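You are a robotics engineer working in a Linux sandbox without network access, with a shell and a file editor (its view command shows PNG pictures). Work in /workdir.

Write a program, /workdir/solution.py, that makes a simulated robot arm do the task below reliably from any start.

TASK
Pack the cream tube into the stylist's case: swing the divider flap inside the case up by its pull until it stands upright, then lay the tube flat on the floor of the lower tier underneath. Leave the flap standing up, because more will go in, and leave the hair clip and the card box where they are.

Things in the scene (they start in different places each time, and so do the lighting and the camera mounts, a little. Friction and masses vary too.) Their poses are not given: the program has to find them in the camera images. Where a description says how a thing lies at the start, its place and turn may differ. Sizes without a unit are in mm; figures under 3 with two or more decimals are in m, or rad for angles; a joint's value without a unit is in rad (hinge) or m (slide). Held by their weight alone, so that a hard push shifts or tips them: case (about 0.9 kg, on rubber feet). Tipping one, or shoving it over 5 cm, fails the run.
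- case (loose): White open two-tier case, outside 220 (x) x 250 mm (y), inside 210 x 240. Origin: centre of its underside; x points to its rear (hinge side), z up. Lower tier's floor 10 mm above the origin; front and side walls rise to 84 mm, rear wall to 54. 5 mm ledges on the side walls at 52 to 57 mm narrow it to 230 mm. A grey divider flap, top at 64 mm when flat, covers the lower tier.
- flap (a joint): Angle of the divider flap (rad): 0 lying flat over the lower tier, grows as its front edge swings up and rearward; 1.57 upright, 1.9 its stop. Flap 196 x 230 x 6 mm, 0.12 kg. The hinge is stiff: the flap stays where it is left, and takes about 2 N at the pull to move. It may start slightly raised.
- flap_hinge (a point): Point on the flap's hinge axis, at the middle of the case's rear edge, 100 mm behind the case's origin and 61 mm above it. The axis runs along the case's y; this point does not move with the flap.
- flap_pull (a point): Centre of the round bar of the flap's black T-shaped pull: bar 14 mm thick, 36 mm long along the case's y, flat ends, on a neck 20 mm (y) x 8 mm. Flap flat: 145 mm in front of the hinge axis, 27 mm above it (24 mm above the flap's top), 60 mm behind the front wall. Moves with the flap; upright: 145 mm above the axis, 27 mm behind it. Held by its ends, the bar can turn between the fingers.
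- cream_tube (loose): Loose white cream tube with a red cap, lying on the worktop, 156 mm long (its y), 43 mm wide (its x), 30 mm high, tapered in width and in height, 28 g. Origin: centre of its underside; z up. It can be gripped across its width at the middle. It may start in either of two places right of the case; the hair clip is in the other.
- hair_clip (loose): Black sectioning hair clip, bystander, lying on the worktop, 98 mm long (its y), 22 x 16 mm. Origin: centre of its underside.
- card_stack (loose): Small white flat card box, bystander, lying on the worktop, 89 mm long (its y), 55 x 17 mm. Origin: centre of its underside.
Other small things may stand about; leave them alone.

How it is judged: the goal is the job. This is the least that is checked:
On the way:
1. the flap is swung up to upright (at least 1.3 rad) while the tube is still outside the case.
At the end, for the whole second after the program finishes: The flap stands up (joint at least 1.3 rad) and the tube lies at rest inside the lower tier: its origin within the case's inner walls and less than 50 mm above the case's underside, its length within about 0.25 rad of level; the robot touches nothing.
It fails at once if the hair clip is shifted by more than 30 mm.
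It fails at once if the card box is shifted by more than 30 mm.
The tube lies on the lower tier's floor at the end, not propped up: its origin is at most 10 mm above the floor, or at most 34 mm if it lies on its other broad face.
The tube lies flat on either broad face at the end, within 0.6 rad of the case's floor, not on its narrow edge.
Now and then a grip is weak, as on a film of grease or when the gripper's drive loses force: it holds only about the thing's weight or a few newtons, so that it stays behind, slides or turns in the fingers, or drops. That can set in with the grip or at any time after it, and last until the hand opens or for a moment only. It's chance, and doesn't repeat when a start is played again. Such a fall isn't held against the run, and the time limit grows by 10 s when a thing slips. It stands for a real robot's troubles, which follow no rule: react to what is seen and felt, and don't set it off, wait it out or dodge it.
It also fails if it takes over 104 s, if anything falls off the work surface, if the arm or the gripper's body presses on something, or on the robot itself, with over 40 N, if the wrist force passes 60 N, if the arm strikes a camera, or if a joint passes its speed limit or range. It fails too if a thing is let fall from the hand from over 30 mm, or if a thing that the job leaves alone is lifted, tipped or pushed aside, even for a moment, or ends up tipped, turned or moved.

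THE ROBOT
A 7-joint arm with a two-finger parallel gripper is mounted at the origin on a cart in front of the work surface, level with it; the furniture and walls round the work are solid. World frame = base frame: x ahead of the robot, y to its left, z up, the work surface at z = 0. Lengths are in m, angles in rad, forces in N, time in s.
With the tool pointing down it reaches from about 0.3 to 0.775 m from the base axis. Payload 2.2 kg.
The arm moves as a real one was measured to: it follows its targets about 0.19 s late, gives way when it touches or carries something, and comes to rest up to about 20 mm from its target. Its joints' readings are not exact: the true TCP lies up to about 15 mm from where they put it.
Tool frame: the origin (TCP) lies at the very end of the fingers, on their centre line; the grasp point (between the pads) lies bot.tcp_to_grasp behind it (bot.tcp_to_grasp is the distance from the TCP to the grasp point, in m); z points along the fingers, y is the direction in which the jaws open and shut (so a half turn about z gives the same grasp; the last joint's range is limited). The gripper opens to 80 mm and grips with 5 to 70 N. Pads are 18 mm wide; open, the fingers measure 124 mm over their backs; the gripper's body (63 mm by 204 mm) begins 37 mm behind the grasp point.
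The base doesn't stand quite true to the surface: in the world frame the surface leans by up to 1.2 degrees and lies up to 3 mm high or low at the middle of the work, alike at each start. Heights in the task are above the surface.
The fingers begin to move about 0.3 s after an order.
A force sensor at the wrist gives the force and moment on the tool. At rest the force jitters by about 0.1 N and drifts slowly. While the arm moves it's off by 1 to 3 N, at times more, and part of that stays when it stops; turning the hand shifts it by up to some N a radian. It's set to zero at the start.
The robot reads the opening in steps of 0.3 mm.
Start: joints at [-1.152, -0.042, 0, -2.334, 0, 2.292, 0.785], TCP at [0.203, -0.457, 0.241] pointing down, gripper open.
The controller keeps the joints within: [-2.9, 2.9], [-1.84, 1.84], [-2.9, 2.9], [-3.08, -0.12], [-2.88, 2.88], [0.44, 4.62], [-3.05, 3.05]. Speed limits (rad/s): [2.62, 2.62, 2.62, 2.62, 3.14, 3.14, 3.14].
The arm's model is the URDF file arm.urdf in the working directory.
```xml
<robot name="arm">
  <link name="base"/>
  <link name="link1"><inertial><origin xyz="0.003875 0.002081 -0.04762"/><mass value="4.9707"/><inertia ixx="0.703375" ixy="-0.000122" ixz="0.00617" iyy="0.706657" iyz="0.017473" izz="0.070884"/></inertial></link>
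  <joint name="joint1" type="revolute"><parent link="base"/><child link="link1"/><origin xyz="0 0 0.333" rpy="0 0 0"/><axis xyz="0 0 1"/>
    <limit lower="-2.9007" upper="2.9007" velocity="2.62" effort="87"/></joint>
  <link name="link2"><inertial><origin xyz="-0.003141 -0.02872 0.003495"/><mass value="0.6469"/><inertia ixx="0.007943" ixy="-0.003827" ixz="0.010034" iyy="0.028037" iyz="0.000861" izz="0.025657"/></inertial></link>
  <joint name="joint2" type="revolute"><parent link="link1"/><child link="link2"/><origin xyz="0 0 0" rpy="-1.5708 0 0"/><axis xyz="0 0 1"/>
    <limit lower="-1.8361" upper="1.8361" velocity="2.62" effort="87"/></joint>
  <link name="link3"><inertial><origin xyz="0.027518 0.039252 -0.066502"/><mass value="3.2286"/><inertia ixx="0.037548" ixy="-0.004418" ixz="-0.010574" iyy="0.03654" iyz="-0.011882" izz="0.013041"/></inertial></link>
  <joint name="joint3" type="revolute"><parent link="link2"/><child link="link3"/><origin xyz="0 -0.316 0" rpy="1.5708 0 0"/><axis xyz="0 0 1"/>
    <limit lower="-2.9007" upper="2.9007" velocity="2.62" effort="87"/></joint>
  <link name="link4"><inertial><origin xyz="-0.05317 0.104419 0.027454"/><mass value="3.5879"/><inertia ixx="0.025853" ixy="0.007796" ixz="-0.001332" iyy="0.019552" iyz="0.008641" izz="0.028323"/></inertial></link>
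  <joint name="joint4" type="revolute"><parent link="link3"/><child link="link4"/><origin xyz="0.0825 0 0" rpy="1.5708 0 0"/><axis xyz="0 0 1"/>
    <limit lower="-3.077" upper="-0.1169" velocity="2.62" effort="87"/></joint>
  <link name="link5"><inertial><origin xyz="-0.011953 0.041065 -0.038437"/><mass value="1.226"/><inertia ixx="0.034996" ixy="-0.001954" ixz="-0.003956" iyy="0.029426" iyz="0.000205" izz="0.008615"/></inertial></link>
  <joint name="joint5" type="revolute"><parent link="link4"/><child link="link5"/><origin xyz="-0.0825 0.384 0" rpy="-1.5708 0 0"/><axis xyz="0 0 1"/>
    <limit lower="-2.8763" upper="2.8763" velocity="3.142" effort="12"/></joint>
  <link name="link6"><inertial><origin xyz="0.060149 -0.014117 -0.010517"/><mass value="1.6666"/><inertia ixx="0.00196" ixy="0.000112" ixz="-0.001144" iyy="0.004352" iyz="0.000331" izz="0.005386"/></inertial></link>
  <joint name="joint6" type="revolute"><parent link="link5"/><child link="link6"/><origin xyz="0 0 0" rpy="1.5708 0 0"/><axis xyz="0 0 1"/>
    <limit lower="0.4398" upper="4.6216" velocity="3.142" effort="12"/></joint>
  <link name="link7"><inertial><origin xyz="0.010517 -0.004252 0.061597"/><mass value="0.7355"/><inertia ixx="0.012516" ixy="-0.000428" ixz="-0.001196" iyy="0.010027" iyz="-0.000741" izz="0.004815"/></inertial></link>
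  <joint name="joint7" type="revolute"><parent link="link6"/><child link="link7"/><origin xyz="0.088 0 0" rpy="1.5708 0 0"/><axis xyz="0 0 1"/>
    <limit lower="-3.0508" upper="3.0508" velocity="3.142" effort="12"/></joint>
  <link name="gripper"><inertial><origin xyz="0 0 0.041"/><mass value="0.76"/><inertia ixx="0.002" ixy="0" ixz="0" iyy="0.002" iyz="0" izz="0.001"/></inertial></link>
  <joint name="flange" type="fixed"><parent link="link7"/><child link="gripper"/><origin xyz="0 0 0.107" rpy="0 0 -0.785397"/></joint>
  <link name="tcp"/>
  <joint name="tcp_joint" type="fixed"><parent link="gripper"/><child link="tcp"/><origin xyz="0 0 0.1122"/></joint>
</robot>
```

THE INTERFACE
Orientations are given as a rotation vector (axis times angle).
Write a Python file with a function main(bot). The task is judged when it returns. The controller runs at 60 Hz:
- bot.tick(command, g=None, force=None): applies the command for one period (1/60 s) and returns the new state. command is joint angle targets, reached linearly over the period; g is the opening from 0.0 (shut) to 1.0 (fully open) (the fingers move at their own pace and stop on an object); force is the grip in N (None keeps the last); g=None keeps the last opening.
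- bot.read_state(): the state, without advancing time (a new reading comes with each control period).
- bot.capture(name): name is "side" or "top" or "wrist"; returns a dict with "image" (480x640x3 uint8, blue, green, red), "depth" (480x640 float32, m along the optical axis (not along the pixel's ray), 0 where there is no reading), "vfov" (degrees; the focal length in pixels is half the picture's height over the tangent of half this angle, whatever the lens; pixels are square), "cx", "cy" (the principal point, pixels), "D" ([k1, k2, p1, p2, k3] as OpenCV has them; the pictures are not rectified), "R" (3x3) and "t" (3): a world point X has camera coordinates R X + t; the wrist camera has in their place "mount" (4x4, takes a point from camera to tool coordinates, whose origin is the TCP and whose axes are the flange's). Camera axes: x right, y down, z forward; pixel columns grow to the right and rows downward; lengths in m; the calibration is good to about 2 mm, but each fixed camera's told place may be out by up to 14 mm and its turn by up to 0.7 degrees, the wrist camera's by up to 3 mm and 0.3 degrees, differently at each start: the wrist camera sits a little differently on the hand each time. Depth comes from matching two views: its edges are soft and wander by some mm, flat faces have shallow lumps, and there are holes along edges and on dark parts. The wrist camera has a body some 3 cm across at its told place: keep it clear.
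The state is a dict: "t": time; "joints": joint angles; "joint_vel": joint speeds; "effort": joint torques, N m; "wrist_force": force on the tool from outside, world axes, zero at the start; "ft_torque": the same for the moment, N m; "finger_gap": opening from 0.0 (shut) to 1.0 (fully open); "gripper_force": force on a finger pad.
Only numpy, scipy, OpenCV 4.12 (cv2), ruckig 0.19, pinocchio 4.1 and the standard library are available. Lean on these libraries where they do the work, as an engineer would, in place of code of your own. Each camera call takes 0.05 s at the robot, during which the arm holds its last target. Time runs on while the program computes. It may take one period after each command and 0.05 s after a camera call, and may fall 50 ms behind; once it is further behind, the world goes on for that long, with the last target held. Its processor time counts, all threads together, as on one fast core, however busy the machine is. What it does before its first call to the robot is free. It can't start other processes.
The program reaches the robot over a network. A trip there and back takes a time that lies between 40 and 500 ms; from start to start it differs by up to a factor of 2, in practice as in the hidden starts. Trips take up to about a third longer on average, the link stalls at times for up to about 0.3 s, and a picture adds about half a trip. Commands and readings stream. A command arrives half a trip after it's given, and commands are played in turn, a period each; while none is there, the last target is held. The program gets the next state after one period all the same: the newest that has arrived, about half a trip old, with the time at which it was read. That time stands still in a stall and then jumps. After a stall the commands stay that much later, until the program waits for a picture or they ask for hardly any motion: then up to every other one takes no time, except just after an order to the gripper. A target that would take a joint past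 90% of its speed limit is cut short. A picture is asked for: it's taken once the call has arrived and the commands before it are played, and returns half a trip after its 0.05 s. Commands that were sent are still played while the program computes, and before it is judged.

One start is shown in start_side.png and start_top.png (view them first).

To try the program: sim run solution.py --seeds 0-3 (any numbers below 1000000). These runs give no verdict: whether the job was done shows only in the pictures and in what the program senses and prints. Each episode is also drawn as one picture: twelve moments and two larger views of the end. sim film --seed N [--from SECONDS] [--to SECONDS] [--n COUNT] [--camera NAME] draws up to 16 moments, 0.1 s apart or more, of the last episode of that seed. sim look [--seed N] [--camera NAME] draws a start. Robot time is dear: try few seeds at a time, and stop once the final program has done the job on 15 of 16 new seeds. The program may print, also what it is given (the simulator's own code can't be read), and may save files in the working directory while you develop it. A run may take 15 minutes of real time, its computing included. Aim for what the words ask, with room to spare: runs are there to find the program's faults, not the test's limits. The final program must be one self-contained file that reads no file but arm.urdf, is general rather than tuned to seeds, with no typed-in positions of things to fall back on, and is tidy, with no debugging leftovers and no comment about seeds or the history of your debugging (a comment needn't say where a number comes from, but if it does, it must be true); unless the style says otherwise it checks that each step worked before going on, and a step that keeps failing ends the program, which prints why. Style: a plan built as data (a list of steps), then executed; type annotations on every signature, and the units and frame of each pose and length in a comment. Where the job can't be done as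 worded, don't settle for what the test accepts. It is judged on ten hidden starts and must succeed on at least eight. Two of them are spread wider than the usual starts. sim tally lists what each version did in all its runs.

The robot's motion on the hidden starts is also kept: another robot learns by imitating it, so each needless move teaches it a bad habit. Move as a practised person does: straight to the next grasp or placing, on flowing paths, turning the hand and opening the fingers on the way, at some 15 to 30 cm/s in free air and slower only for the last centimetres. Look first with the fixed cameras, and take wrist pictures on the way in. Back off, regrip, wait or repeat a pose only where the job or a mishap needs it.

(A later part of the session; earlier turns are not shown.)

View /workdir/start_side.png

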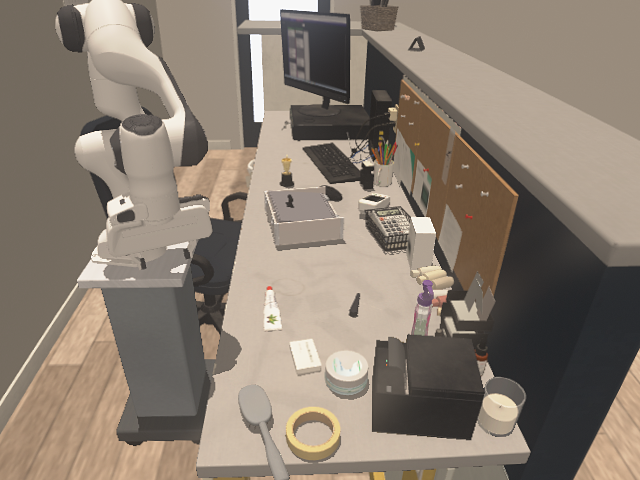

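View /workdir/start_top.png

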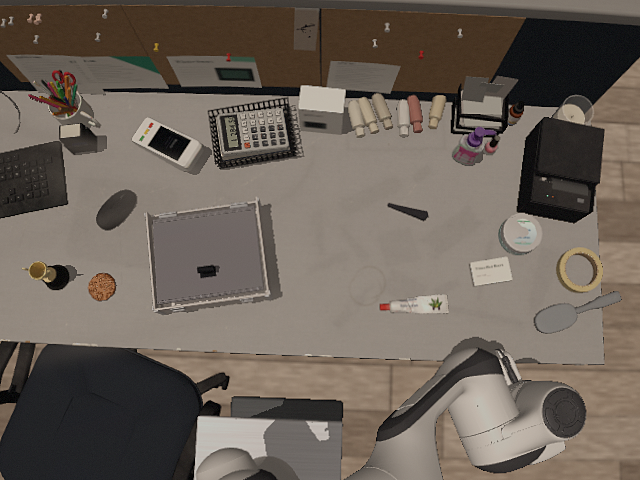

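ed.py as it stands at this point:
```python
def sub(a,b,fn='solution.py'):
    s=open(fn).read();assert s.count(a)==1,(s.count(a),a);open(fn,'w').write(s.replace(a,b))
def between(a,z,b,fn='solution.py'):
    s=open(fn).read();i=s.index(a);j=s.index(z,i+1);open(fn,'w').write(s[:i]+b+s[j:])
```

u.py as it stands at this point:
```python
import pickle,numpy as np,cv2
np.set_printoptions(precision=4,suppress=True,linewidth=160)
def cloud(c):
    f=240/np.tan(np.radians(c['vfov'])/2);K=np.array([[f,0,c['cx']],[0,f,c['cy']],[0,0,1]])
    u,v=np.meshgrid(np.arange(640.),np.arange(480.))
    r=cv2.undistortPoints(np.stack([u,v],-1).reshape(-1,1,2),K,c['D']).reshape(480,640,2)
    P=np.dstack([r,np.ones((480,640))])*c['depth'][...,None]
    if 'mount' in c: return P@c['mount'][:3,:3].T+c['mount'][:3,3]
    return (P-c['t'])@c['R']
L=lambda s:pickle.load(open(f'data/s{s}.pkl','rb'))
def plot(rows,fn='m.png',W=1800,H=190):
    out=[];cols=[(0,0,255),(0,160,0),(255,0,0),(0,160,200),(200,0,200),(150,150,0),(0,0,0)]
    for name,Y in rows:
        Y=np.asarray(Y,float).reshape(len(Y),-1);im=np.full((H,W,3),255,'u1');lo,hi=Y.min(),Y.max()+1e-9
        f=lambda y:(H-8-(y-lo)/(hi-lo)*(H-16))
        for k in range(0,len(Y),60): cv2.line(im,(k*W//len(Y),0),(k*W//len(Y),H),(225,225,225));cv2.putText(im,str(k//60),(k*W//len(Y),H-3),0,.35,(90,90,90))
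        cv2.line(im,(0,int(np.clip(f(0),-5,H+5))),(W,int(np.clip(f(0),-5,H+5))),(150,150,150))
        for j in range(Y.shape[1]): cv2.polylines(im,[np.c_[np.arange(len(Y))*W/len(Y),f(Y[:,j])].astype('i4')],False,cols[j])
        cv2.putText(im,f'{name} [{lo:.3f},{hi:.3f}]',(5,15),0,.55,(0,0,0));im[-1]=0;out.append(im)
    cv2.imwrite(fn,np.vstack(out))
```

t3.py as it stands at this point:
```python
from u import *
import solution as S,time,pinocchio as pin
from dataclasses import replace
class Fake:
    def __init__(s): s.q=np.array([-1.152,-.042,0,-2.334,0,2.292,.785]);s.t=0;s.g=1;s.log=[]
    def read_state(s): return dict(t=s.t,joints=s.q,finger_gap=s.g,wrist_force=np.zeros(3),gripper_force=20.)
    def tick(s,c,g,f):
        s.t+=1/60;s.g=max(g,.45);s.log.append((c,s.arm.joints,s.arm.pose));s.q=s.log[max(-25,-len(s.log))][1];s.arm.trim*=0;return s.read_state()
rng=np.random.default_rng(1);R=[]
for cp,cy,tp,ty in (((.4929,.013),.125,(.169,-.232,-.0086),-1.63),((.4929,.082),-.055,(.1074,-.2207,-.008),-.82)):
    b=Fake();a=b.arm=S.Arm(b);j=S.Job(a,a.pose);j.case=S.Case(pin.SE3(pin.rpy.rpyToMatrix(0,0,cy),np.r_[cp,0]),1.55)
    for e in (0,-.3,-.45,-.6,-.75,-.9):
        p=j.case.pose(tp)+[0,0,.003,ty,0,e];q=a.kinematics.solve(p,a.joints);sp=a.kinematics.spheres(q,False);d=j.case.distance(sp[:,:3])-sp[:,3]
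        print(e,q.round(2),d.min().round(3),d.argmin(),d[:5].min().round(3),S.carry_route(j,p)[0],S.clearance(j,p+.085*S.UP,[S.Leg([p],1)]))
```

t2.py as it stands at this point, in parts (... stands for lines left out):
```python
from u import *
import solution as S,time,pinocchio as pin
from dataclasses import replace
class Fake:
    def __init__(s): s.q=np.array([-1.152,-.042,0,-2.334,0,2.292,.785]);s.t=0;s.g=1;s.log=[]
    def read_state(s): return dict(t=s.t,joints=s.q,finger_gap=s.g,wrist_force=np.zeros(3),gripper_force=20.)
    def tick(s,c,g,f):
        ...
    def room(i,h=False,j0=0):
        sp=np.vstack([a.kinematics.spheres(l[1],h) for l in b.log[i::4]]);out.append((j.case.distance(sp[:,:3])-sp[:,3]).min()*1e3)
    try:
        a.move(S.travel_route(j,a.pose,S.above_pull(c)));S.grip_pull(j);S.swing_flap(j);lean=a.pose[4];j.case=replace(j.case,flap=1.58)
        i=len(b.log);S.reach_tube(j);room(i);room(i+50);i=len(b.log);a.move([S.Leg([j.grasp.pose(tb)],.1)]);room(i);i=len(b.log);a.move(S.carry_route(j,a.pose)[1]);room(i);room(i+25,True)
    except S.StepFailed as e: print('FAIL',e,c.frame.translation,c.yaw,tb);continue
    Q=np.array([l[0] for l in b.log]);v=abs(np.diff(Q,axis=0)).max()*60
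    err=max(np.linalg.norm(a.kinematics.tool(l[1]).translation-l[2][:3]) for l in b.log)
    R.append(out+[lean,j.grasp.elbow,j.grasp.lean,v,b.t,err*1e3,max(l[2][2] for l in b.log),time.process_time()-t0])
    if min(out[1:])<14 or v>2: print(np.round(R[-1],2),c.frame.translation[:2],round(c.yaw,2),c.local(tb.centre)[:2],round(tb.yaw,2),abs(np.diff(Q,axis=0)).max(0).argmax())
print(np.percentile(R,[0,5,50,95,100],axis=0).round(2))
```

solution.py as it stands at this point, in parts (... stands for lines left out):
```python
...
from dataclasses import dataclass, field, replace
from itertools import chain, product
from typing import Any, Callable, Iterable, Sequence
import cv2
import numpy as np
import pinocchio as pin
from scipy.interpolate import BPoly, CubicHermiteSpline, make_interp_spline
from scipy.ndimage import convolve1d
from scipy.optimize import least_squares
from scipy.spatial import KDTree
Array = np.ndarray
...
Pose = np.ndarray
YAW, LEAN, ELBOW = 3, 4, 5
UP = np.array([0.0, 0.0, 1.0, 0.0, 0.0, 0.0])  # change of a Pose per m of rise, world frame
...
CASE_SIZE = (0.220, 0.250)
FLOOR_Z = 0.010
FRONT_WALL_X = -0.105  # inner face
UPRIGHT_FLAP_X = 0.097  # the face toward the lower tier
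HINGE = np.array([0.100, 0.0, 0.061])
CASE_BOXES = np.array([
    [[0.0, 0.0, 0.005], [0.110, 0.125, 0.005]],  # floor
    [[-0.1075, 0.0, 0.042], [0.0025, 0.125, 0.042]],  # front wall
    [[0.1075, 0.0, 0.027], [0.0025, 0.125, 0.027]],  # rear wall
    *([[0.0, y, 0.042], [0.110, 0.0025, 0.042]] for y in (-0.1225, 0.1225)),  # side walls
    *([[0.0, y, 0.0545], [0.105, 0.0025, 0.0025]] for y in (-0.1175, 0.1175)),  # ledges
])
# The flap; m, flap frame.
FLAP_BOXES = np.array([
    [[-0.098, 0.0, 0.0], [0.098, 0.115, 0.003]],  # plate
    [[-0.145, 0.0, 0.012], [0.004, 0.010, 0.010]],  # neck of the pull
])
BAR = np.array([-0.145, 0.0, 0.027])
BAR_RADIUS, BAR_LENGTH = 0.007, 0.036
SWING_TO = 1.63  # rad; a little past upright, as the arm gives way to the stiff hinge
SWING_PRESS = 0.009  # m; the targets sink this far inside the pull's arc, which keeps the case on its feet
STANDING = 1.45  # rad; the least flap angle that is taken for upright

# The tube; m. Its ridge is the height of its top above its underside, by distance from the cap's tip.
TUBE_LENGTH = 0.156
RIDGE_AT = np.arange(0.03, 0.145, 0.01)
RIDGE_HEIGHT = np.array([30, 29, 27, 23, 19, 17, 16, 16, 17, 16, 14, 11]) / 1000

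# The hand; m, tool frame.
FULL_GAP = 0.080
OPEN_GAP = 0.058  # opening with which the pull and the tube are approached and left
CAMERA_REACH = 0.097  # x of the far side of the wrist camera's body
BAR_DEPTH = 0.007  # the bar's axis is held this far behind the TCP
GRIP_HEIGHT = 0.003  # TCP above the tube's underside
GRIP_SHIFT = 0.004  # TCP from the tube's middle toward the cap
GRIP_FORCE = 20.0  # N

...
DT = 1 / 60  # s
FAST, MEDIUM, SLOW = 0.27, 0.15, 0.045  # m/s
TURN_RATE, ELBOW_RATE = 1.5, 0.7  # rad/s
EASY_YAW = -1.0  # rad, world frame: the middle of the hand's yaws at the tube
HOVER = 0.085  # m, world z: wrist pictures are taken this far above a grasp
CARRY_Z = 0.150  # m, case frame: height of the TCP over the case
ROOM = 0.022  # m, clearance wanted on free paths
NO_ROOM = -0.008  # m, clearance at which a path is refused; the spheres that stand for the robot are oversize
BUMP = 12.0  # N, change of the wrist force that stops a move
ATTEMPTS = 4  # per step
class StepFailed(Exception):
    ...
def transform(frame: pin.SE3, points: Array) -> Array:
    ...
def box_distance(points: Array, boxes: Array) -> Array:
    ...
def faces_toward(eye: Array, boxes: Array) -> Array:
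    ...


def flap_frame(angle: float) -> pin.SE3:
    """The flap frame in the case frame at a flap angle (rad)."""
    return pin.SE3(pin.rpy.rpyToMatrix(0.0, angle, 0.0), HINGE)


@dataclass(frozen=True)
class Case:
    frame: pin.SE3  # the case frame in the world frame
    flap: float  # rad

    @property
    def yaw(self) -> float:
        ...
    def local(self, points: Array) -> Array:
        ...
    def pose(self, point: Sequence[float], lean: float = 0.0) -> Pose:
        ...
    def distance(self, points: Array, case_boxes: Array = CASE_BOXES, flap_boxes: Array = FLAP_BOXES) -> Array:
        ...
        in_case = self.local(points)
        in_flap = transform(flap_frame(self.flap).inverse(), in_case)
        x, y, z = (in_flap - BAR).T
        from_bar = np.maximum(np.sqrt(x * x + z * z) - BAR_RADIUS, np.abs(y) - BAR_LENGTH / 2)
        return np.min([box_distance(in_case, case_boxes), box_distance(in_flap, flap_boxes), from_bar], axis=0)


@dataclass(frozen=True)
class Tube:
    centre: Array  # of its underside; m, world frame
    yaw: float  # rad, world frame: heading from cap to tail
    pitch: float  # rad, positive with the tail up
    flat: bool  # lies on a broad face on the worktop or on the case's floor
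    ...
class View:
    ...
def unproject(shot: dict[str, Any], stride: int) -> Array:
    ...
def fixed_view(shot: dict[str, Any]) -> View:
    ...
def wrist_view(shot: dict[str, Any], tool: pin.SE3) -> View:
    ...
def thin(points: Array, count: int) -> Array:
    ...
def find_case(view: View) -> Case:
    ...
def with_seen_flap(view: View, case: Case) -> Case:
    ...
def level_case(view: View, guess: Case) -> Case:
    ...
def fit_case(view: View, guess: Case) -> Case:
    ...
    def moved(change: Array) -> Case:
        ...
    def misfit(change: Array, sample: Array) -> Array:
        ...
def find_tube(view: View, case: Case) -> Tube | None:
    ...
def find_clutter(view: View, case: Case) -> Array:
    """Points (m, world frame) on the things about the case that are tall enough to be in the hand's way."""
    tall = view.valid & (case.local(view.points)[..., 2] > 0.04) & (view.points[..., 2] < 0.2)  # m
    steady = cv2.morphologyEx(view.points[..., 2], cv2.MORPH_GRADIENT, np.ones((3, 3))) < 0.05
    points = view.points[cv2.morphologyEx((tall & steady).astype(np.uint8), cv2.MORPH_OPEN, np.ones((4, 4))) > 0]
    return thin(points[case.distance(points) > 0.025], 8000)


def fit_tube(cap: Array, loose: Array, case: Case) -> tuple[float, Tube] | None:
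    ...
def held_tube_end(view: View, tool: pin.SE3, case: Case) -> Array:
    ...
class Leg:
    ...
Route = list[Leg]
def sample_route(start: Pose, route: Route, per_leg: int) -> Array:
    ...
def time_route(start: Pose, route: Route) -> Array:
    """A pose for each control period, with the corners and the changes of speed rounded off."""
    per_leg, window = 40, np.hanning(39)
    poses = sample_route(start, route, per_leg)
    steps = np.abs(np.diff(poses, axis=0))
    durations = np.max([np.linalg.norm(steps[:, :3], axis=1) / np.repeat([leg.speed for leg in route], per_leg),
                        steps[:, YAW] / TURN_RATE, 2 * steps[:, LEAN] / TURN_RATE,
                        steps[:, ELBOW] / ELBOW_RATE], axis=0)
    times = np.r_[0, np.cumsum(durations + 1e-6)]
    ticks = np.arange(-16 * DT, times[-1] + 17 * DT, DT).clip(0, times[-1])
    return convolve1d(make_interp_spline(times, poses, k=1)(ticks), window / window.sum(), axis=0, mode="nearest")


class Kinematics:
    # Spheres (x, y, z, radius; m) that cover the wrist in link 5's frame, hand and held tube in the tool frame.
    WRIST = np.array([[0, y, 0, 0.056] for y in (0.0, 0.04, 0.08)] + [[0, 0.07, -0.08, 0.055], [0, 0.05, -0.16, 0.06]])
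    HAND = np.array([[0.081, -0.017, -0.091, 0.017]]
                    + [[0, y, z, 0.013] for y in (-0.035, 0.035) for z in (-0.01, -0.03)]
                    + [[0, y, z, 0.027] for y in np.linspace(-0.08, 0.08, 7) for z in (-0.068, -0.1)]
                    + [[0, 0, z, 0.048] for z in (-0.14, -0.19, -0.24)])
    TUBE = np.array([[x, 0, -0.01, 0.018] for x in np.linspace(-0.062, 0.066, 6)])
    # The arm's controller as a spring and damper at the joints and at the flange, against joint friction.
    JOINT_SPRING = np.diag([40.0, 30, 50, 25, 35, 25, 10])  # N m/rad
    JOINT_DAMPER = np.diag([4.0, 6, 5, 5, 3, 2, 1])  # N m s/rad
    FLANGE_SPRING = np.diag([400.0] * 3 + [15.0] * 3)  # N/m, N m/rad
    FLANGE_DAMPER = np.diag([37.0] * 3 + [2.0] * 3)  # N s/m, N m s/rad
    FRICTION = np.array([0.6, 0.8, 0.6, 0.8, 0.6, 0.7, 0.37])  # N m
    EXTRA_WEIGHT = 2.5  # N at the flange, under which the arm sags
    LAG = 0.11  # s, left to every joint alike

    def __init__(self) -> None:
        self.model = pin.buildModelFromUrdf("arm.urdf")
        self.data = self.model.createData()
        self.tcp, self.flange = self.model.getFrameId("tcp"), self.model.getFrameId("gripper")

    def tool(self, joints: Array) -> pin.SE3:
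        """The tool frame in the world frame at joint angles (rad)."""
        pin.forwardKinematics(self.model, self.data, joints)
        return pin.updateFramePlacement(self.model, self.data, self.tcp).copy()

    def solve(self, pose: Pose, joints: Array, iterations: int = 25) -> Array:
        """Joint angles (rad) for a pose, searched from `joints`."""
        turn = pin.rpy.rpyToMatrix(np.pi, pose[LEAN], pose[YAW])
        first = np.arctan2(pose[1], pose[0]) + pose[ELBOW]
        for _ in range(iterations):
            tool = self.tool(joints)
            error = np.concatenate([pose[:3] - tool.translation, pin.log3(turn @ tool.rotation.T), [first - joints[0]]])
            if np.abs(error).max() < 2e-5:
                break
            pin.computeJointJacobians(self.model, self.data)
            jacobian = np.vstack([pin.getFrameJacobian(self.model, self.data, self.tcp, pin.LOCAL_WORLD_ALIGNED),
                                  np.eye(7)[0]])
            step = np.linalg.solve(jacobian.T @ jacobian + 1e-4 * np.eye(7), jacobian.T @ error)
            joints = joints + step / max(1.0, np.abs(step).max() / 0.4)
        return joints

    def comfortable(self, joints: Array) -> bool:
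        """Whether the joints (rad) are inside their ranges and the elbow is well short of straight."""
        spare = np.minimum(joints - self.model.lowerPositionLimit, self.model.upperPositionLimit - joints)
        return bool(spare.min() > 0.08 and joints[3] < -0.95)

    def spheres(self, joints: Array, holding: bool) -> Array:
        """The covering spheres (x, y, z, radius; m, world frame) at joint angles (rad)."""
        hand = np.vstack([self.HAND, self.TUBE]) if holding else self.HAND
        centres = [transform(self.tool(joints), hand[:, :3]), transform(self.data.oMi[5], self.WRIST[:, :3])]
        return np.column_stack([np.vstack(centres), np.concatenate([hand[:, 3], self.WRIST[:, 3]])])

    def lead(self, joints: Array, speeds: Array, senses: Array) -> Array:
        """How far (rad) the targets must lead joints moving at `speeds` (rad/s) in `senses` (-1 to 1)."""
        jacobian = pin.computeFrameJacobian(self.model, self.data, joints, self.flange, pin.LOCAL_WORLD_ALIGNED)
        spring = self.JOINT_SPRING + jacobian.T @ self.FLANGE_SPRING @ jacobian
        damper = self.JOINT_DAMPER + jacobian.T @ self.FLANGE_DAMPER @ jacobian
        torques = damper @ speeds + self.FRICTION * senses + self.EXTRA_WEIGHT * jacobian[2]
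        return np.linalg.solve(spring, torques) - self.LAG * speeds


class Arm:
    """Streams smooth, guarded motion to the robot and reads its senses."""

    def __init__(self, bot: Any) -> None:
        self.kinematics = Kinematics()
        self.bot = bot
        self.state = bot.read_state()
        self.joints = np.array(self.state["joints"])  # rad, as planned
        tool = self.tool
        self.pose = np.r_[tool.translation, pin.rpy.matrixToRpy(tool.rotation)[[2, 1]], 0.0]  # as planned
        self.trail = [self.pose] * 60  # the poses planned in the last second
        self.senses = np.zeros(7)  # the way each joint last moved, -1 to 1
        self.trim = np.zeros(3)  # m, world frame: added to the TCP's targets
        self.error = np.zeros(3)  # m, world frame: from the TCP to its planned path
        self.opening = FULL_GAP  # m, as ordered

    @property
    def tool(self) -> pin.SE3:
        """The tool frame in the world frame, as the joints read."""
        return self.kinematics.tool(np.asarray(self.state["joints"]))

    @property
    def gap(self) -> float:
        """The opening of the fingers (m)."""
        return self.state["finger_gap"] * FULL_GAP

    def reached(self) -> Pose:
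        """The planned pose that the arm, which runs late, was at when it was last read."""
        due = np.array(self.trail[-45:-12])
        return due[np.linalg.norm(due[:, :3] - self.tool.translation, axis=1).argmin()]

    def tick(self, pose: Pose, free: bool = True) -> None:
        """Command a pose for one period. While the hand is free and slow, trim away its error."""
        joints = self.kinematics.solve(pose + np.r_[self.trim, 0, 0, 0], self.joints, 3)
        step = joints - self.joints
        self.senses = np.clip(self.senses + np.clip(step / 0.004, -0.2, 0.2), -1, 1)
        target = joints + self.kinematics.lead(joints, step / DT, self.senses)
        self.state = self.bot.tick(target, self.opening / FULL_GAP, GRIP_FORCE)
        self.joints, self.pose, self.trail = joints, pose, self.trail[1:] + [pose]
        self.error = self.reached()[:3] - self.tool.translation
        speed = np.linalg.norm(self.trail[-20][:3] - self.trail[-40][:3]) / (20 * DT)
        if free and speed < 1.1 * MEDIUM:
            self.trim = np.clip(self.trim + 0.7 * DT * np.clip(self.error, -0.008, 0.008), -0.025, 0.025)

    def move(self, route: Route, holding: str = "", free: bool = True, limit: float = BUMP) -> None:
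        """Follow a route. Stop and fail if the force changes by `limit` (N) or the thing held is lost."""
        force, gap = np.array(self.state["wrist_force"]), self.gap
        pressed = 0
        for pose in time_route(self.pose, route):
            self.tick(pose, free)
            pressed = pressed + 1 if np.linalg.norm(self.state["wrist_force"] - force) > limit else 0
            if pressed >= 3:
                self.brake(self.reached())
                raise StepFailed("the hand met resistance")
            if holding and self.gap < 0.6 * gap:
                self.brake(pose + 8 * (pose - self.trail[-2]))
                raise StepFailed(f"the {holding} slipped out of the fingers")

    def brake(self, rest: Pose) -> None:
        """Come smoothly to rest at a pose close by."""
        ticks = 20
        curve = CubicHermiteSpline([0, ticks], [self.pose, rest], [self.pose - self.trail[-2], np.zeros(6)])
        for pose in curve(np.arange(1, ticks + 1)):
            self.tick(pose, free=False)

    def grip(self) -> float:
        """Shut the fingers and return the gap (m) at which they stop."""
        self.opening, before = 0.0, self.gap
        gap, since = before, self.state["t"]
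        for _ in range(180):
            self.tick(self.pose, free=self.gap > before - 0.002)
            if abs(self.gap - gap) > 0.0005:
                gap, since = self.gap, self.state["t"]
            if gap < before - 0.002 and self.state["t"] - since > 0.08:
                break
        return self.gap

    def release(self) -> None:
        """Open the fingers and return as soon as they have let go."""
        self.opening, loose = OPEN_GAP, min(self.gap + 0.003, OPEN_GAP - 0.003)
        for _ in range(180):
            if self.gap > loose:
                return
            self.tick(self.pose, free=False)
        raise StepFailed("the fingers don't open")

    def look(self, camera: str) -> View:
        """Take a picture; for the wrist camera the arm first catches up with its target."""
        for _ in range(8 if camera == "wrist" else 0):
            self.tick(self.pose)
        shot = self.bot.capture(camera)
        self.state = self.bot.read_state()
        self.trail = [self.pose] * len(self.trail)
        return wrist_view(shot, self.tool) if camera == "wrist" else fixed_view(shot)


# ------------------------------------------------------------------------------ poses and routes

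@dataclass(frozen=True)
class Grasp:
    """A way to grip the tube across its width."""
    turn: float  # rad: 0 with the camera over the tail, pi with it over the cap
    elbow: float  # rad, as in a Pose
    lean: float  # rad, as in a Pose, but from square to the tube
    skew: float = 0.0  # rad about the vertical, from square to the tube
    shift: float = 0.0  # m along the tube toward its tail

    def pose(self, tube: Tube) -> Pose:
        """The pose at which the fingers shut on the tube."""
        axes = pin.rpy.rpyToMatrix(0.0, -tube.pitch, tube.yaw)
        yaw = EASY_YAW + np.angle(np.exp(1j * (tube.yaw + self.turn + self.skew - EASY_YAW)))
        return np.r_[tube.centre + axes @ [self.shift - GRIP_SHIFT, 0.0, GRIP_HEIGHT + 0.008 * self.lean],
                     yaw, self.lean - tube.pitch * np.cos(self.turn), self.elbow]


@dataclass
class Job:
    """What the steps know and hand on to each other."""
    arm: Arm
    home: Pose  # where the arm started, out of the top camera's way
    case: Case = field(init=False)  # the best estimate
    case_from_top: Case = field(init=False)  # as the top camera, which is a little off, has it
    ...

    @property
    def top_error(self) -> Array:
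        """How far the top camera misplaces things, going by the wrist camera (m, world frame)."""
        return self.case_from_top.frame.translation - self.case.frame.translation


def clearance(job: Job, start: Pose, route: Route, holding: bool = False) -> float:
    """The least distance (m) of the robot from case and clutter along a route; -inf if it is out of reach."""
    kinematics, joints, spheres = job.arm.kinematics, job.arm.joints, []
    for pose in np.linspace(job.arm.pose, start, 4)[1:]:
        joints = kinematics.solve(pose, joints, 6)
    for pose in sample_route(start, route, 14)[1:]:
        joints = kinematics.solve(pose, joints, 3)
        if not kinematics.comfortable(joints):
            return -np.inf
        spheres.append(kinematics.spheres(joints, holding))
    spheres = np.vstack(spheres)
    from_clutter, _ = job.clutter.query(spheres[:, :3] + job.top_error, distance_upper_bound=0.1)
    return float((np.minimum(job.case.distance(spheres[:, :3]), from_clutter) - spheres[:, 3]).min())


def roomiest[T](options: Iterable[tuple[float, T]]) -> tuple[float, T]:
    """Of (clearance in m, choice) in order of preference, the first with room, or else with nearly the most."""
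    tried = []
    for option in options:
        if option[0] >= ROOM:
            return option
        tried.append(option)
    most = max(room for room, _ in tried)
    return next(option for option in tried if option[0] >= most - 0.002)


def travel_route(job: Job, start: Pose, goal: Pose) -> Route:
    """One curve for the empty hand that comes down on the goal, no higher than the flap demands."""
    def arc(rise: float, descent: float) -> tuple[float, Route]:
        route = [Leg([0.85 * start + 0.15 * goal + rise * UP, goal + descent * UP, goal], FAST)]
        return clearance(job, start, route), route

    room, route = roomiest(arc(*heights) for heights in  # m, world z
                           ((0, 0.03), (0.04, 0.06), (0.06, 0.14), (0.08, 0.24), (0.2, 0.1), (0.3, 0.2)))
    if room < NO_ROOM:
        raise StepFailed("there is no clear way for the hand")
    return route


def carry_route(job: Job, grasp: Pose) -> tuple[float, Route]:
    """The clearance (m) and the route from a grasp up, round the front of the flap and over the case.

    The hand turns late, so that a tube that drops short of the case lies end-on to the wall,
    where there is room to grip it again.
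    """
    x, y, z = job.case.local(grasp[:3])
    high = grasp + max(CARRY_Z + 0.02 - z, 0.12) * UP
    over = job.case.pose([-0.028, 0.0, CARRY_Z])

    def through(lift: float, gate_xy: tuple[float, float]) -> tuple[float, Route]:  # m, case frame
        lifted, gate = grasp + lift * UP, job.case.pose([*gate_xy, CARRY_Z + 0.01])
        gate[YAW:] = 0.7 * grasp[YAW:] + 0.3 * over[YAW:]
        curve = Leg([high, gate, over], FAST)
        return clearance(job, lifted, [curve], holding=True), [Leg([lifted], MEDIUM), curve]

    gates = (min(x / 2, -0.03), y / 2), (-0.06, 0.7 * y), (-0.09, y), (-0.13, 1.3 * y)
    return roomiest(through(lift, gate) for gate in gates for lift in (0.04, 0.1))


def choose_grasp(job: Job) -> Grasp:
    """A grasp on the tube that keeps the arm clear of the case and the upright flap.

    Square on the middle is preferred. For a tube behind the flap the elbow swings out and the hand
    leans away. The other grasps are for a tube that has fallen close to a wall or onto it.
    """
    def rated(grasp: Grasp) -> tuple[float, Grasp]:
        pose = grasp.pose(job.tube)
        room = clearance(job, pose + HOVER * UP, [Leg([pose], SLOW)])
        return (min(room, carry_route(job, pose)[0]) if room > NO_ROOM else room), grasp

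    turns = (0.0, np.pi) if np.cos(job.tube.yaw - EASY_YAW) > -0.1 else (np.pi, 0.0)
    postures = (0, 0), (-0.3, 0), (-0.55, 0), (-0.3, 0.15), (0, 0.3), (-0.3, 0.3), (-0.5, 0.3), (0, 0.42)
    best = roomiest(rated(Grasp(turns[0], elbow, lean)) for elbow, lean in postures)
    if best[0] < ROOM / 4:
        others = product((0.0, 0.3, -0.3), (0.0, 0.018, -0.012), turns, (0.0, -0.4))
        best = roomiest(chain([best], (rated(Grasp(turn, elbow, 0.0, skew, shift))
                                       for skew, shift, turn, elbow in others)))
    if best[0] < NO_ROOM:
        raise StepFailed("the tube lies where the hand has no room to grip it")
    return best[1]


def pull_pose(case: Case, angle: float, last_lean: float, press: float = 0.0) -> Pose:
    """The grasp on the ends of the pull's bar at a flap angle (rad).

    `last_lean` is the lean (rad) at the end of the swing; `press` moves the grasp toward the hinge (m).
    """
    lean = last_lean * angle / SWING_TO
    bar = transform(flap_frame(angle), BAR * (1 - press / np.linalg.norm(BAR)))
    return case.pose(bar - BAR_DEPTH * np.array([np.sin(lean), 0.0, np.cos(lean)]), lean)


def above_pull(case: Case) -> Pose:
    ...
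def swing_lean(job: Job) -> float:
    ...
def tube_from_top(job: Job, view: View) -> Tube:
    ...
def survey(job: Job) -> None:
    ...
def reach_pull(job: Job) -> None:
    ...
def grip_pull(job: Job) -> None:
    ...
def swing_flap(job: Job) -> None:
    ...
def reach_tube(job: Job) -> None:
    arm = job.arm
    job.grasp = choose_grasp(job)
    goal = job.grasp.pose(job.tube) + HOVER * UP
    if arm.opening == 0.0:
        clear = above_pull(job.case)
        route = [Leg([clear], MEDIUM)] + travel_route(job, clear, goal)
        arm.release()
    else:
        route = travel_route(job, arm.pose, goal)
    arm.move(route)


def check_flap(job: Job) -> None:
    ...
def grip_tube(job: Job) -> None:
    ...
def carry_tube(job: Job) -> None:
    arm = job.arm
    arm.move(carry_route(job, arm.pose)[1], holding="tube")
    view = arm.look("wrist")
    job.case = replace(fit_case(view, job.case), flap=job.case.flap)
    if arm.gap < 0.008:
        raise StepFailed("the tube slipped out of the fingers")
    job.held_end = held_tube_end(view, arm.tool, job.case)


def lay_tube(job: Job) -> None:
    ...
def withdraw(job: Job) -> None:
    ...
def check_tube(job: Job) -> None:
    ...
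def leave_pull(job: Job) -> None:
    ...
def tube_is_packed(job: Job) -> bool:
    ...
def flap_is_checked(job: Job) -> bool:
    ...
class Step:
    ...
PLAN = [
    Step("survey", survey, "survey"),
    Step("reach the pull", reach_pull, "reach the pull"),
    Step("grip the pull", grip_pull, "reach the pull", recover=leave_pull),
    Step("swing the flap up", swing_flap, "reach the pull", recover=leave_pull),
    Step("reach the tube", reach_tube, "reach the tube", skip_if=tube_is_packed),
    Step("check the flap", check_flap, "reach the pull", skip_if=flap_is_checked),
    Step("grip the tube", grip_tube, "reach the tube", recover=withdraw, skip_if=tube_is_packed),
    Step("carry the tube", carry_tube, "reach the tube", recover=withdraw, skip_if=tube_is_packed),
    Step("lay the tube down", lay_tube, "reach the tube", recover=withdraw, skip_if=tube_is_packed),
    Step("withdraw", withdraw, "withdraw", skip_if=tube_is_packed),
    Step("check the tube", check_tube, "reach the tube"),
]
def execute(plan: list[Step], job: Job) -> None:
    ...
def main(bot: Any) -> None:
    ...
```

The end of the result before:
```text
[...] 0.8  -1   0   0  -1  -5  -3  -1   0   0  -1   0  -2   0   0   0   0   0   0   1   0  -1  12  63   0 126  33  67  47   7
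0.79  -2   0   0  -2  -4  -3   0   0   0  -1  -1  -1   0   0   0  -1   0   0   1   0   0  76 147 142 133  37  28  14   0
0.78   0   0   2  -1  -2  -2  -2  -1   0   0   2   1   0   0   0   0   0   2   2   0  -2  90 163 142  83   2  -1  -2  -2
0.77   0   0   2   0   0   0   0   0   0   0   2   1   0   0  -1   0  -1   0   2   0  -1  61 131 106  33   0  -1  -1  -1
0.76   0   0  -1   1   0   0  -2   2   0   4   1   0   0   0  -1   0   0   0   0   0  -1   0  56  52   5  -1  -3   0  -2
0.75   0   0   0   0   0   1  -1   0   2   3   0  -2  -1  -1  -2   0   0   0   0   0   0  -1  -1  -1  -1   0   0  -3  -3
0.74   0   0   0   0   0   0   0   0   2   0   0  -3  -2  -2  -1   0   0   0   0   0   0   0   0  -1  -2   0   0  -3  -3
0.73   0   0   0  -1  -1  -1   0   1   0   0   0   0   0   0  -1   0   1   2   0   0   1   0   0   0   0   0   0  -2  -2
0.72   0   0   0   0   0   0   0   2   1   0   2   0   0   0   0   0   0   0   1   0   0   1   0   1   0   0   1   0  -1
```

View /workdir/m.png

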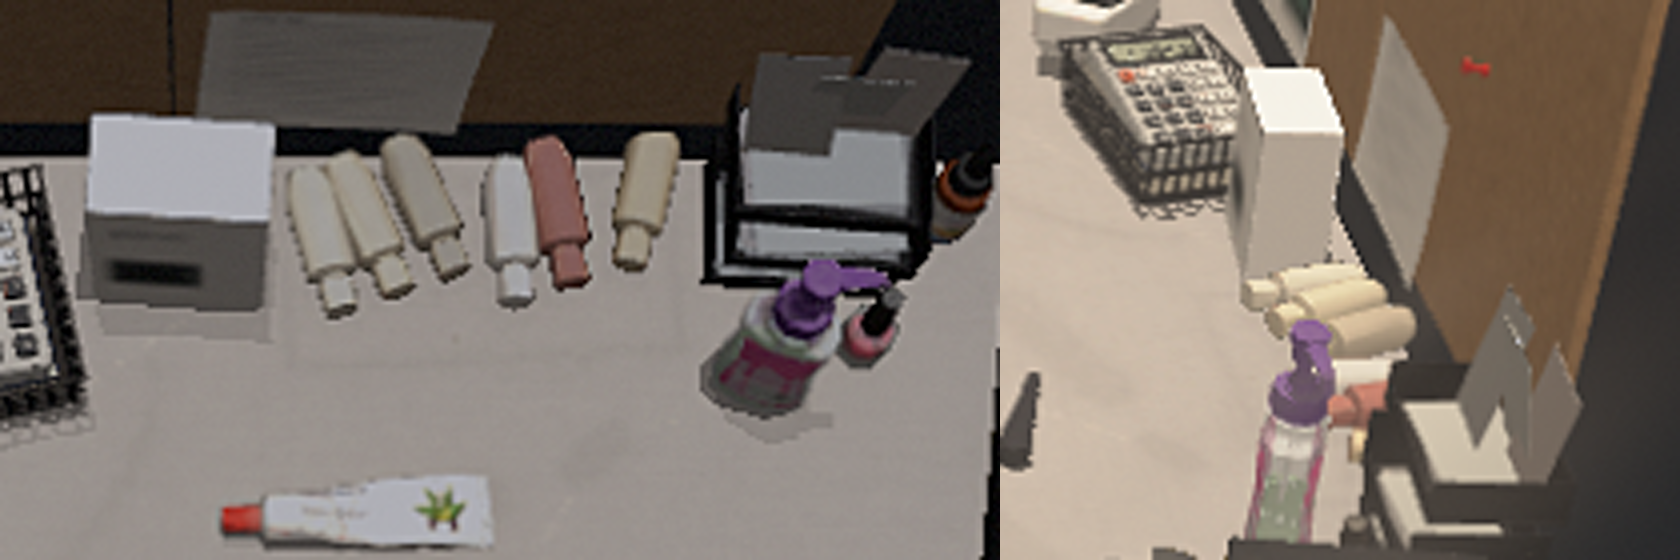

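```bash
cd /workdir; python3 - <<'E'
from ed import *
sub("SWING_TO = 1.63","SWING_TO = 1.65")
sub("OPEN_GAP = 0.058","OPEN_GAP = 0.054")
sub("# The hand; m, tool frame.","""# A clear tray that gives no depth stands against the wall behind the worktop, so the hand
# keeps out of a strip of this depth and height (m) all along that wall.
STRIP_DEPTH, STRIP_HEIGHT = 0.130, 0.088

# The hand; m, tool frame.""")
sub('''    return thin(points[case.distance(points) > 0.025], 8000)
''','''    return np.vstack([thin(points[case.distance(points) > 0.025], 8000), wall_strip(view, case)])


def wall_strip(view: View, case: Case) -> Array:
    """Points (m, world frame) on the front of the strip along the wall behind the case."""
    points = view.points[view.valid]
    x, y, z = (points - case.frame.translation).T
    wall = points[(x > CASE_SIZE[0]) & (np.abs(y) < 0.4) & (z > 0.17) & (z < 0.28)]  # m, from the case
    if len(wall) < 500:
        return np.empty((0, 3))
    y, z = np.mgrid[-0.7:0.7:0.005, 0:STRIP_HEIGHT:18j].reshape(2, -1)
    x = np.polyval(np.polyfit(wall[:, 1], wall[:, 0], 1), y) - STRIP_DEPTH
    return np.column_stack([x, y, z + case.frame.translation[2]])
''')
between("    # Spheres (x, y, z","    # The arm's controller",'''    # Covering spheres (x, y, z, radius; m), in the tool frame and in link 5's frame.
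    ON_TOOL = np.array([[x, 0, -0.01, 0.018] for x in np.linspace(-0.062, 0.066, 6)]  # held tube
                       + [[0, y, z, 0.013] for y in (-0.035, 0.035) for z in (-0.01, -0.03)]  # fingers
                       + [[0, y, z, 0.027] for y in np.linspace(-0.08, 0.08, 7) for z in (-0.068, -0.1)]  # body
                       + [[0.081, -0.017, -0.091, 0.017]]  # camera
                       + [[0, 0, z, 0.048] for z in (-0.14, -0.19, -0.24)])  # last link
    ON_LINK_5 = np.array([[0, y, 0, 0.056] for y in (0.0, 0.04, 0.08)]
                         + [[0, 0.07, -0.08, 0.055], [0, 0.05, -0.16, 0.06]])
    # Parts of the robot, as ranges of those spheres.
    LADEN, EMPTY, HAND, WRIST = slice(None), slice(6, None), slice(6, 28), slice(24, None)
''')
between("    def spheres(","    def lead",'''    def spheres(self, joints: Array) -> Array:
        """The covering spheres (x, y, z, radius; m, world frame) at joint angles (rad)."""
        spheres = np.vstack([self.ON_TOOL, self.ON_LINK_5])
        spheres[:, :3] = np.vstack([transform(self.tool(joints), self.ON_TOOL[:, :3]),
                                    transform(self.data.oMi[5], self.ON_LINK_5[:, :3])])
        return spheres

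''')
sub("route: Route, holding: bool = False) -> float:","route: Route, part: slice) -> float:")
sub("of the robot from case and clutter along a route; -inf if it is out of reach","of a part of the robot from case and clutter on a route; -inf if out of reach")
sub("kinematics.spheres(joints, holding)","kinematics.spheres(joints)[part]")
sub("clearance(job, start, route), route","clearance(job, start, route, Kinematics.EMPTY), route")
sub("[curve], holding=True)","[curve], Kinematics.LADEN)")
sub('''grasp: Pose) -> tuple[float, Route]:
    """The clearance (m) and the route from''','''grasp: Pose) -> Route:
    """The route from''')
sub("for lift in (0.04, 0.1))","for lift in (0.04, 0.1))[1]")
sub("carry_route(job, arm.pose)[1]","carry_route(job, arm.pose)")
between("    turn: float  # rad: 0","@dataclass",'''    turn: float  # rad: 0 with the camera over the tail, pi with it over the cap
    shift: float = 0.0  # m along the tube, toward its tail
    aside: float = 0.0  # m across the tube, to its left; the fingers draw the tube over as they shut
    skew: float = 0.0  # rad about the vertical, from square to the tube
    elbow: float = 0.0  # rad, as in a Pose
    lean: float = 0.0  # rad, as in a Pose, but from square to the tube

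    @property
    def opening(self) -> float:
        """The opening (m) with which the fingers come down."""
        return min(OPEN_GAP + 2 * abs(self.aside) + 0.03 * abs(self.skew), FULL_GAP)

    def pose(self, tube: Tube) -> Pose:
        """The pose at which the fingers shut on the tube."""
        axes = pin.rpy.rpyToMatrix(0.0, -tube.pitch, tube.yaw)
        yaw = EASY_YAW + np.angle(np.exp(1j * (tube.yaw + self.turn + self.skew - EASY_YAW)))
        return np.r_[tube.centre + axes @ [self.shift - GRIP_SHIFT, self.aside, GRIP_HEIGHT + 0.008 * self.lean],
                     yaw, self.lean - tube.pitch * np.cos(self.turn), self.elbow]


''')
between("def choose_grasp","def pull_pose",'''def choose_grasp(job: Job) -> Grasp:
    """A grasp on the tube: square on its middle, unless the hand or the wrist would lack room.

    Near a wall the hand moves off the middle. Behind the flap the elbow swings out and the hand leans away.
    """
    def rated(grasp: Grasp, part: slice) -> tuple[float, Grasp]:
        pose = grasp.pose(job.tube)
        return clearance(job, pose + HOVER * UP, [Leg([pose], SLOW)], part), grasp

    turns = (0.0, np.pi) if np.cos(job.tube.yaw - EASY_YAW) > -0.1 else (np.pi, 0.0)
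    places = (0, 0), *product((0,), (0.01, -0.01)), *product((-0.012, 0.018), (0, 0.018, -0.018))  # shift, aside; m
    hand_room, grasp = roomiest((rated(Grasp(turn, *place, skew), Kinematics.HAND)
                                 for skew, turn, place in product((0.0, 0.35, -0.35), turns, places)), ROOM / 2)
    postures = (0, 0), (-0.3, 0), (-0.3, 0.15), (-0.55, 0), (0, 0.3), (-0.3, 0.3), (-0.5, 0.3), (0, 0.42)  # rad
    wrist_room, grasp = roomiest(rated(replace(grasp, elbow=elbow, lean=lean), Kinematics.WRIST)
                                 for elbow, lean in postures)
    if min(hand_room, wrist_room) < NO_ROOM:
        raise StepFailed("the tube lies where the hand has no room to grip it")
    return grasp


''')
between("def roomiest","def travel_route",'''def roomiest[T](options: Iterable[tuple[float, T]], enough: float = ROOM) -> tuple[float, T]:
    """Of (clearance in m, choice) in order of preference, the first with enough, or else with nearly the most."""
    tried = []
    for option in options:
        if option[0] >= enough:
            return option
        tried.append(option)
    most = max(room for room, _ in tried)
    return next(option for option in tried if option[0] >= most - 0.003)


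''')
sub('''    arm.move(route)
''','''    arm.opening = job.grasp.opening
    arm.move(route)
''')
sub("self.opening, loose = OPEN_GAP, min","self.opening, loose = max(self.opening, OPEN_GAP), min")
sub("S.carry_route(j,a.pose)[1]","S.carry_route(j,a.pose)",'t2.py');sub("spheres(l[1],h)","spheres(l[1])[0 if h else 6:]",'t2.py')
sub("    if min(out","    if j.grasp!=replace(S.Grasp(0.),elbow=j.grasp.elbow,lean=j.grasp.lean): print(tb.centre,round(tb.yaw,2),j.grasp,round(R[-1][-1],2))\n    if min(out",'t2.py')
from u import *
import solution as S
log,pics=pickle.load(open('data/r97058.pkl','rb'))
for sh in [pics[0][2]]+[L(s)['top'] for s in range(8)]:
    v=S.fixed_view(sh);c=S.find_case(v);t=S.find_tube(v,c);w=S.wall_strip(v,c);P=v.points[v.valid];h=c.local(P)[:,2];b=P[(h>.05)&(h<.1)&(abs(P[:,1]+.11)<.02)&(P[:,0]>.78)&(P[:,0]<.85)]
    x=w[abs(w[:,1]+.2).argmin(),0];print(round(x,4),round(x-t.centre[0],4),'box-strip',round(np.median(b[:,0])-x,4))
E
OMP_NUM_THREADS=1 OPENBLAS_NUM_THREADS=1 python3 t2.py
```

```text
0.7729 0.0893 box-strip 0.0422
0.7821 0.2071 box-strip 0.0403
0.7643 0.1879 box-strip 0.0417
0.7835 0.2332 box-strip 0.0414
0.7758 0.2143 box-strip 0.0393
0.764 0.2359 box-strip 0.0423
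0.7711 0.1016 box-strip 0.0419
0.7746 0.2506 box-strip 0.042
0.7753 0.2277 box-strip 0.0428
[ 0.6695 -0.2231  0.    ] -1.57 Grasp(turn=0.0, shift=0, aside=-0.01, skew=0.0, elbow=0, lean=0) 0.1
[ 0.671  -0.1495  0.    ] -1.43 Grasp(turn=0.0, shift=0, aside=-0.01, skew=0.0, elbow=0, lean=0) 0.1
[ 0.6806 -0.266   0.    ] -1.65 Grasp(turn=0.0, shift=-0.012, aside=-0.018, skew=0.0, elbow=0, lean=0) 0.1
[ 0.6706 -0.2777  0.    ] -1.7 Grasp(turn=0.0, shift=0, aside=-0.01, skew=0.0, elbow=0, lean=0) 0.1
[ 4.   29.32 32.52 -4.59 -4.68  0.42 -0.3   0.15  1.03 13.02  0.02  0.28  0.1 ] [0.4284 0.1016] -0.16 [ 0.2739 -0.2183] -1.19 3
[ 0.6795 -0.1966  0.    ] -1.49 Grasp(turn=0.0, shift=-0.012, aside=-0.018, skew=0.0, elbow=0, lean=0.3) 0.11
[[  3.99  18.77  19.29  -4.59  -4.68   0.15  -0.55   0.     0.83  12.17   0.02   0.28   0.08]
 [  4.    21.6   32.43  21.1   20.43   0.21  -0.3    0.     0.92  12.4    0.02   0.28   0.09]
 [  4.    28.72 126.39  28.65  28.65   0.42   0.     0.     1.2   13.53   0.03   0.29   0.1 ]
 [  4.    29.33 285.25  28.69  28.69   0.42   0.     0.     1.43  15.05   0.03   0.31   0.11]
 [  4.    29.47 364.59  28.78  28.75   0.42   0.     0.42   1.69  15.9    0.03   0.31   0.11]]
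```

```bash
cd /workdir; python3 - <<'E'
from ed import *
sub("(-0.13, 1.3 * y)\n","(-0.13, 1.3 * y), (-0.15, 1.9 * y)\n")
E
OMP_NUM_THREADS=1 OPENBLAS_NUM_THREADS=1 python3 t2.py | tail -5; cat solution.py dbg_tail.py > dbg.py && sim run dbg.py --seeds 120,5,125,158 | grep -v -E "survey|check the tube"
```

```text
[[  3.99  18.77  19.29  17.45  16.57   0.15  -0.55   0.     0.83  12.17   0.02   0.28   0.08]
 [  4.    21.6   32.43  21.12  20.6    0.21  -0.3    0.     0.92  12.4    0.02   0.28   0.08]
 [  4.    28.72 126.39  28.65  28.65   0.42   0.     0.     1.2   13.53   0.03   0.29   0.09]
 [  4.    29.33 285.25  28.69  28.69   0.42   0.     0.     1.43  15.05   0.03   0.31   0.1 ]
 [  4.    29.47 364.59  28.78  28.75   0.42   0.     0.42   1.69  15.9    0.03   0.31   0.11]]
seed 120: ran (23.22 s, 0.6 s of it while the program computed)
  peaks (forces smoothed over 0.04 s; joint_speed as a share of its limit): {'wrist_N': 4.58, 'joint_speed': 0.43}
  printed:
      3.4 reach the pull     F 1.7 gap 54.1 err[-1.  -0.7 -1.2] case[0.4913 0.0105 0.0054] 0.107 flap 0.14
      5.8 grip the pull      F 3.4 gap 35.6 err[0.1 0.6 0.4] case[0.4913 0.0105 0.0054] 0.107 flap 0.14
      7.8 swing the flap up  F 5.1 gap 35.6 err[-1.7  4.2 -4.4] case[0.4913 0.0105 0.0054] 0.107 flap 1.65
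     11.0 reach the tube     F 4.4 gap 79.9 err[ 4.4  3.  -0.5] case[0.4913 0.0105 0.0054] 0.107 flap 1.65
     11.4 check the flap     F 0.0 gap 79.9 err[ 4.4  3.  -0.5] case[0.4912 0.01   0.0057] 0.109 flap 1.56
     14.6 grip the tube      F 1.4 gap 32.9 err[-0.   0.2 -1.5] case[0.4912 0.01   0.0057] 0.109 flap 1.56 tube[ 0.1736 -0.2289 -0.009 ] -1.63 0.00 el-0.50 ln0.30
     17.5 carry the tube     F 2.3 gap 32.9 err[ 0.4 -0.1 -0.7] case[0.4921 0.0085 0.0061] 0.110 flap 1.56 end[ 0.0891  0.0057 -0.0257]
     19.5 lay the tube down  F 1.1 gap 32.9 err[-0.2 -0.1  0.2] case[0.4921 0.0085 0.0061] 0.110 flap 1.56
     21.7 withdraw           F 1.4 gap 54.1 err[-4.   0.1  1.2] case[0.4921 0.0085 0.0061] 0.110 flap 1.56 tube[ 0.0007 -0.0034  0.0101] -0.15 0.00 el0.00 ln0.00
    Done: the flap stands at 1.56 rad and the tube lies flat in the lower tier.
    log 97058
seed 5: ran (23.27 s, 0.5 s of it while the program computed)
  peaks (forces smoothed over 0.04 s; joint_speed as a share of its limit): {'wrist_N': 4.57, 'joint_speed': 0.48}
  printed:
      4.1 reach the pull     F 2.3 gap 54.1 err[-0.2 -0.8 -0.9] case[0.5569 0.0866 0.0054] -0.171 flap 0.13
      6.4 grip the pull      F 4.2 gap 35.6 err[-0.3  0.4 -0. ] case[0.5569 0.0866 0.0054] -0.171 flap 0.13
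      8.4 swing the flap up  F 5.2 gap 35.6 err[ 1.1  2.3 -3. ] case[0.5569 0.0866 0.0054] -0.171 flap 1.65
     11.6 reach the tube     F 3.0 gap 73.9 err[ 3.8  2.6 -0.5] case[0.5569 0.0866 0.0054] -0.171 flap 1.65
     11.9 check the flap     F 0.0 gap 73.9 err[ 3.8  2.6 -0.5] case[0.5553 0.0846 0.0053] -0.178 flap 1.57
     14.9 grip the tube      F 1.0 gap 32.3 err[ 0.3 -0.4 -1.8] case[0.5553 0.0846 0.0053] -0.178 flap 1.57 tube[ 0.1751 -0.2832 -0.0044] -1.43 0.00 el0.00 ln0.00
     17.9 carry the tube     F 2.4 gap 32.3 err[ 0.5 -0.1 -1.4] case[0.5566 0.0865 0.005 ] -0.155 flap 1.57 end[ 0.0825 -0.0004 -0.0003]
     19.6 lay the tube down  F 1.5 gap 32.3 err[0.4 1.5 0.1] case[0.5566 0.0865 0.005 ] -0.155 flap 1.57
     21.8 withdraw           F 3.0 gap 54.1 err[-4.5  0.7  0.5] case[0.5566 0.0865 0.005 ] -0.155 flap 1.57 tube[-0.0057 -0.0042  0.0097] 0.01 0.00 el0.00 ln0.00
    Done: the flap stands at 1.57 rad and the tube lies flat in the lower tier.
    log 54209
seed 125: ran (24.82 s, 0.47 s of it while the program computed)
  peaks (forces smoothed over 0.04 s; joint_speed as a share of its limit): {'wrist_N': 4.8, 'joint_speed': 0.42}
  printed:
      3.9 reach the pull     F 2.0 gap 54.1 err[-1.   1.1 -1.9] case[0.4779 0.0572 0.0071] -0.194 flap 0.02
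      6.4 grip the pull      F 5.3 gap 35.6 err[-0.4  0.5  0.7] case[0.4779 0.0572 0.0071] -0.194 flap 0.02
      8.5 swing the flap up  F 5.9 gap 35.6 err[ 0.6  3.5 -3.5] case[0.4779 0.0572 0.0071] -0.194 flap 1.65
     11.9 reach the tube     F 3.9 gap 54.1 err[ 2.8  2.  -1.7] case[0.4779 0.0572 0.0071] -0.194 flap 1.65
     12.4 check the flap     F 0.0 gap 54.1 err[ 2.8  2.  -1.7] case[0.4771 0.0562 0.0071] -0.177 flap 1.56
     15.6 grip the tube      F 1.5 gap 32.3 err[ 0.2 -0.2 -2.2] case[0.4771 0.0562 0.0071] -0.177 flap 1.56 tube[ 0.1578 -0.2316 -0.0044] -1.39 0.00 el-0.55 ln0.00
     19.1 carry the tube     F 2.3 gap 32.3 err[ 0.9 -0.5 -2.6] case[0.4791 0.0534 0.0068] -0.182 flap 1.56 end[ 0.081  -0.0006  0.0019]
     20.8 lay the tube down  F 1.2 gap 32.3 err[1.1 0.5 0.2] case[0.4791 0.0534 0.0068] -0.182 flap 1.56
     23.3 withdraw           F 5.2 gap 54.1 err[-4.6 -0.3 -1.6] case[0.4791 0.0534 0.0068] -0.182 flap 1.56 tube[-0.0112 -0.0028  0.0101] -0.02 0.00 el0.00 ln0.00
    Done: the flap stands at 1.56 rad and the tube lies flat in the lower tier.
    log 2002
seed 158: ran (19.1 s, 0.39 s of it while the program computed)
  peaks (forces smoothed over 0.04 s; joint_speed as a share of its limit): {'wrist_N': 42.06, 'joint_speed': 0.47}
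  printed:
      4.1 reach the pull     F 3.1 gap 54.1 err[-1.1  1.5 -1.9] case[0.5469 0.0808 0.008 ] -0.086 flap 0.08
      6.6 grip the pull      F 6.3 gap 35.6 err[-0.3 -0.5  0.2] case[0.5469 0.0808 0.008 ] -0.086 flap 0.08
      8.7 swing the flap up  F 5.5 gap 35.6 err[ 0.5  3.  -4.3] case[0.5469 0.0808 0.008 ] -0.086 flap 1.65
     12.2 reach the tube     F 4.1 gap 54.1 err[ 1.6 -0.1 -2.6] case[0.5469 0.0808 0.008 ] -0.086 flap 1.65
     12.9 check the flap     F 0.0 gap 54.1 err[ 1.6 -0.1 -2.6] case[0.5469 0.0791 0.0081] -0.080 flap 1.55
     16.7 grip the tube      F70.5 gap  0.6 err[  4.4   0.3 -22.2] case[0.5469 0.0791 0.0081] -0.080 flap 1.55 tube[ 0.1649 -0.2698 -0.0066] -1.83 0.00 el-0.30 ln0.00
    16.7 s: 'grip the tube' failed: the fingers shut to 1 mm, not on the tube
     18.6 recover            F27.0 gap 54.1 err[-0.9 -1.4  1.7] case[0.5469 0.0791 0.0081] -0.080 flap 1.55 tube[ 0.1649 -0.2698 -0.0066] -1.83 0.00 el-0.30 ln0.00
    Gave up: the hand met resistance
    log 66752
seed 5 drawn, picture: /workdir/pics/film_26_5.png
seed 120 drawn, picture: /workdir/pics/film_26_120.png
seed 125 drawn, picture: /workdir/pics/film_26_125.png
seed 158 drawn, picture: /workdir/pics/film_26_158.png
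4 run
```

```bash
cd /workdir; sed -n '1,/^v=/p' t2.py > t3.py; cat >> t3.py <<'E'
log,pics=pickle.load(open('data/r66752.pkl','rb'));K=S.Kinematics()
b=Fake();a=b.arm=S.Arm(b);j=S.Job(a,a.pose)
v=S.fixed_view(pics[0][2]);j.case=j.case_from_top=S.find_case(v);j.tube=S.find_tube(v,j.case);j.clutter=S.KDTree(S.find_clutter(v,j.case))
w=S.wall_strip(v,j.case);print(j.case.frame.translation,j.tube,w[abs(w[:,1]+.2).argmin()]);print(S.choose_grasp(j))
j.case=S.Case(pin.SE3(pics[2][4][0]),1.6);print(j.top_error,S.choose_grasp(j))
E
python3 t3.py
```

```text
[0.5254 0.0774 0.0154] Tube(centre=array([ 0.668 , -0.2102,  0.0149]), yaw=np.float64(-1.9172537112409187), pitch=0.0, flat=True, inside=False) [ 0.7618 -0.2     0.0154]
Grasp(turn=0.0, shift=0.018, aside=-0.018, skew=0.0, elbow=0, lean=0)
[-0.0215 -0.0034  0.0074] Grasp(turn=0.0, shift=0, aside=0, skew=0.0, elbow=-0.3, lean=0)
```

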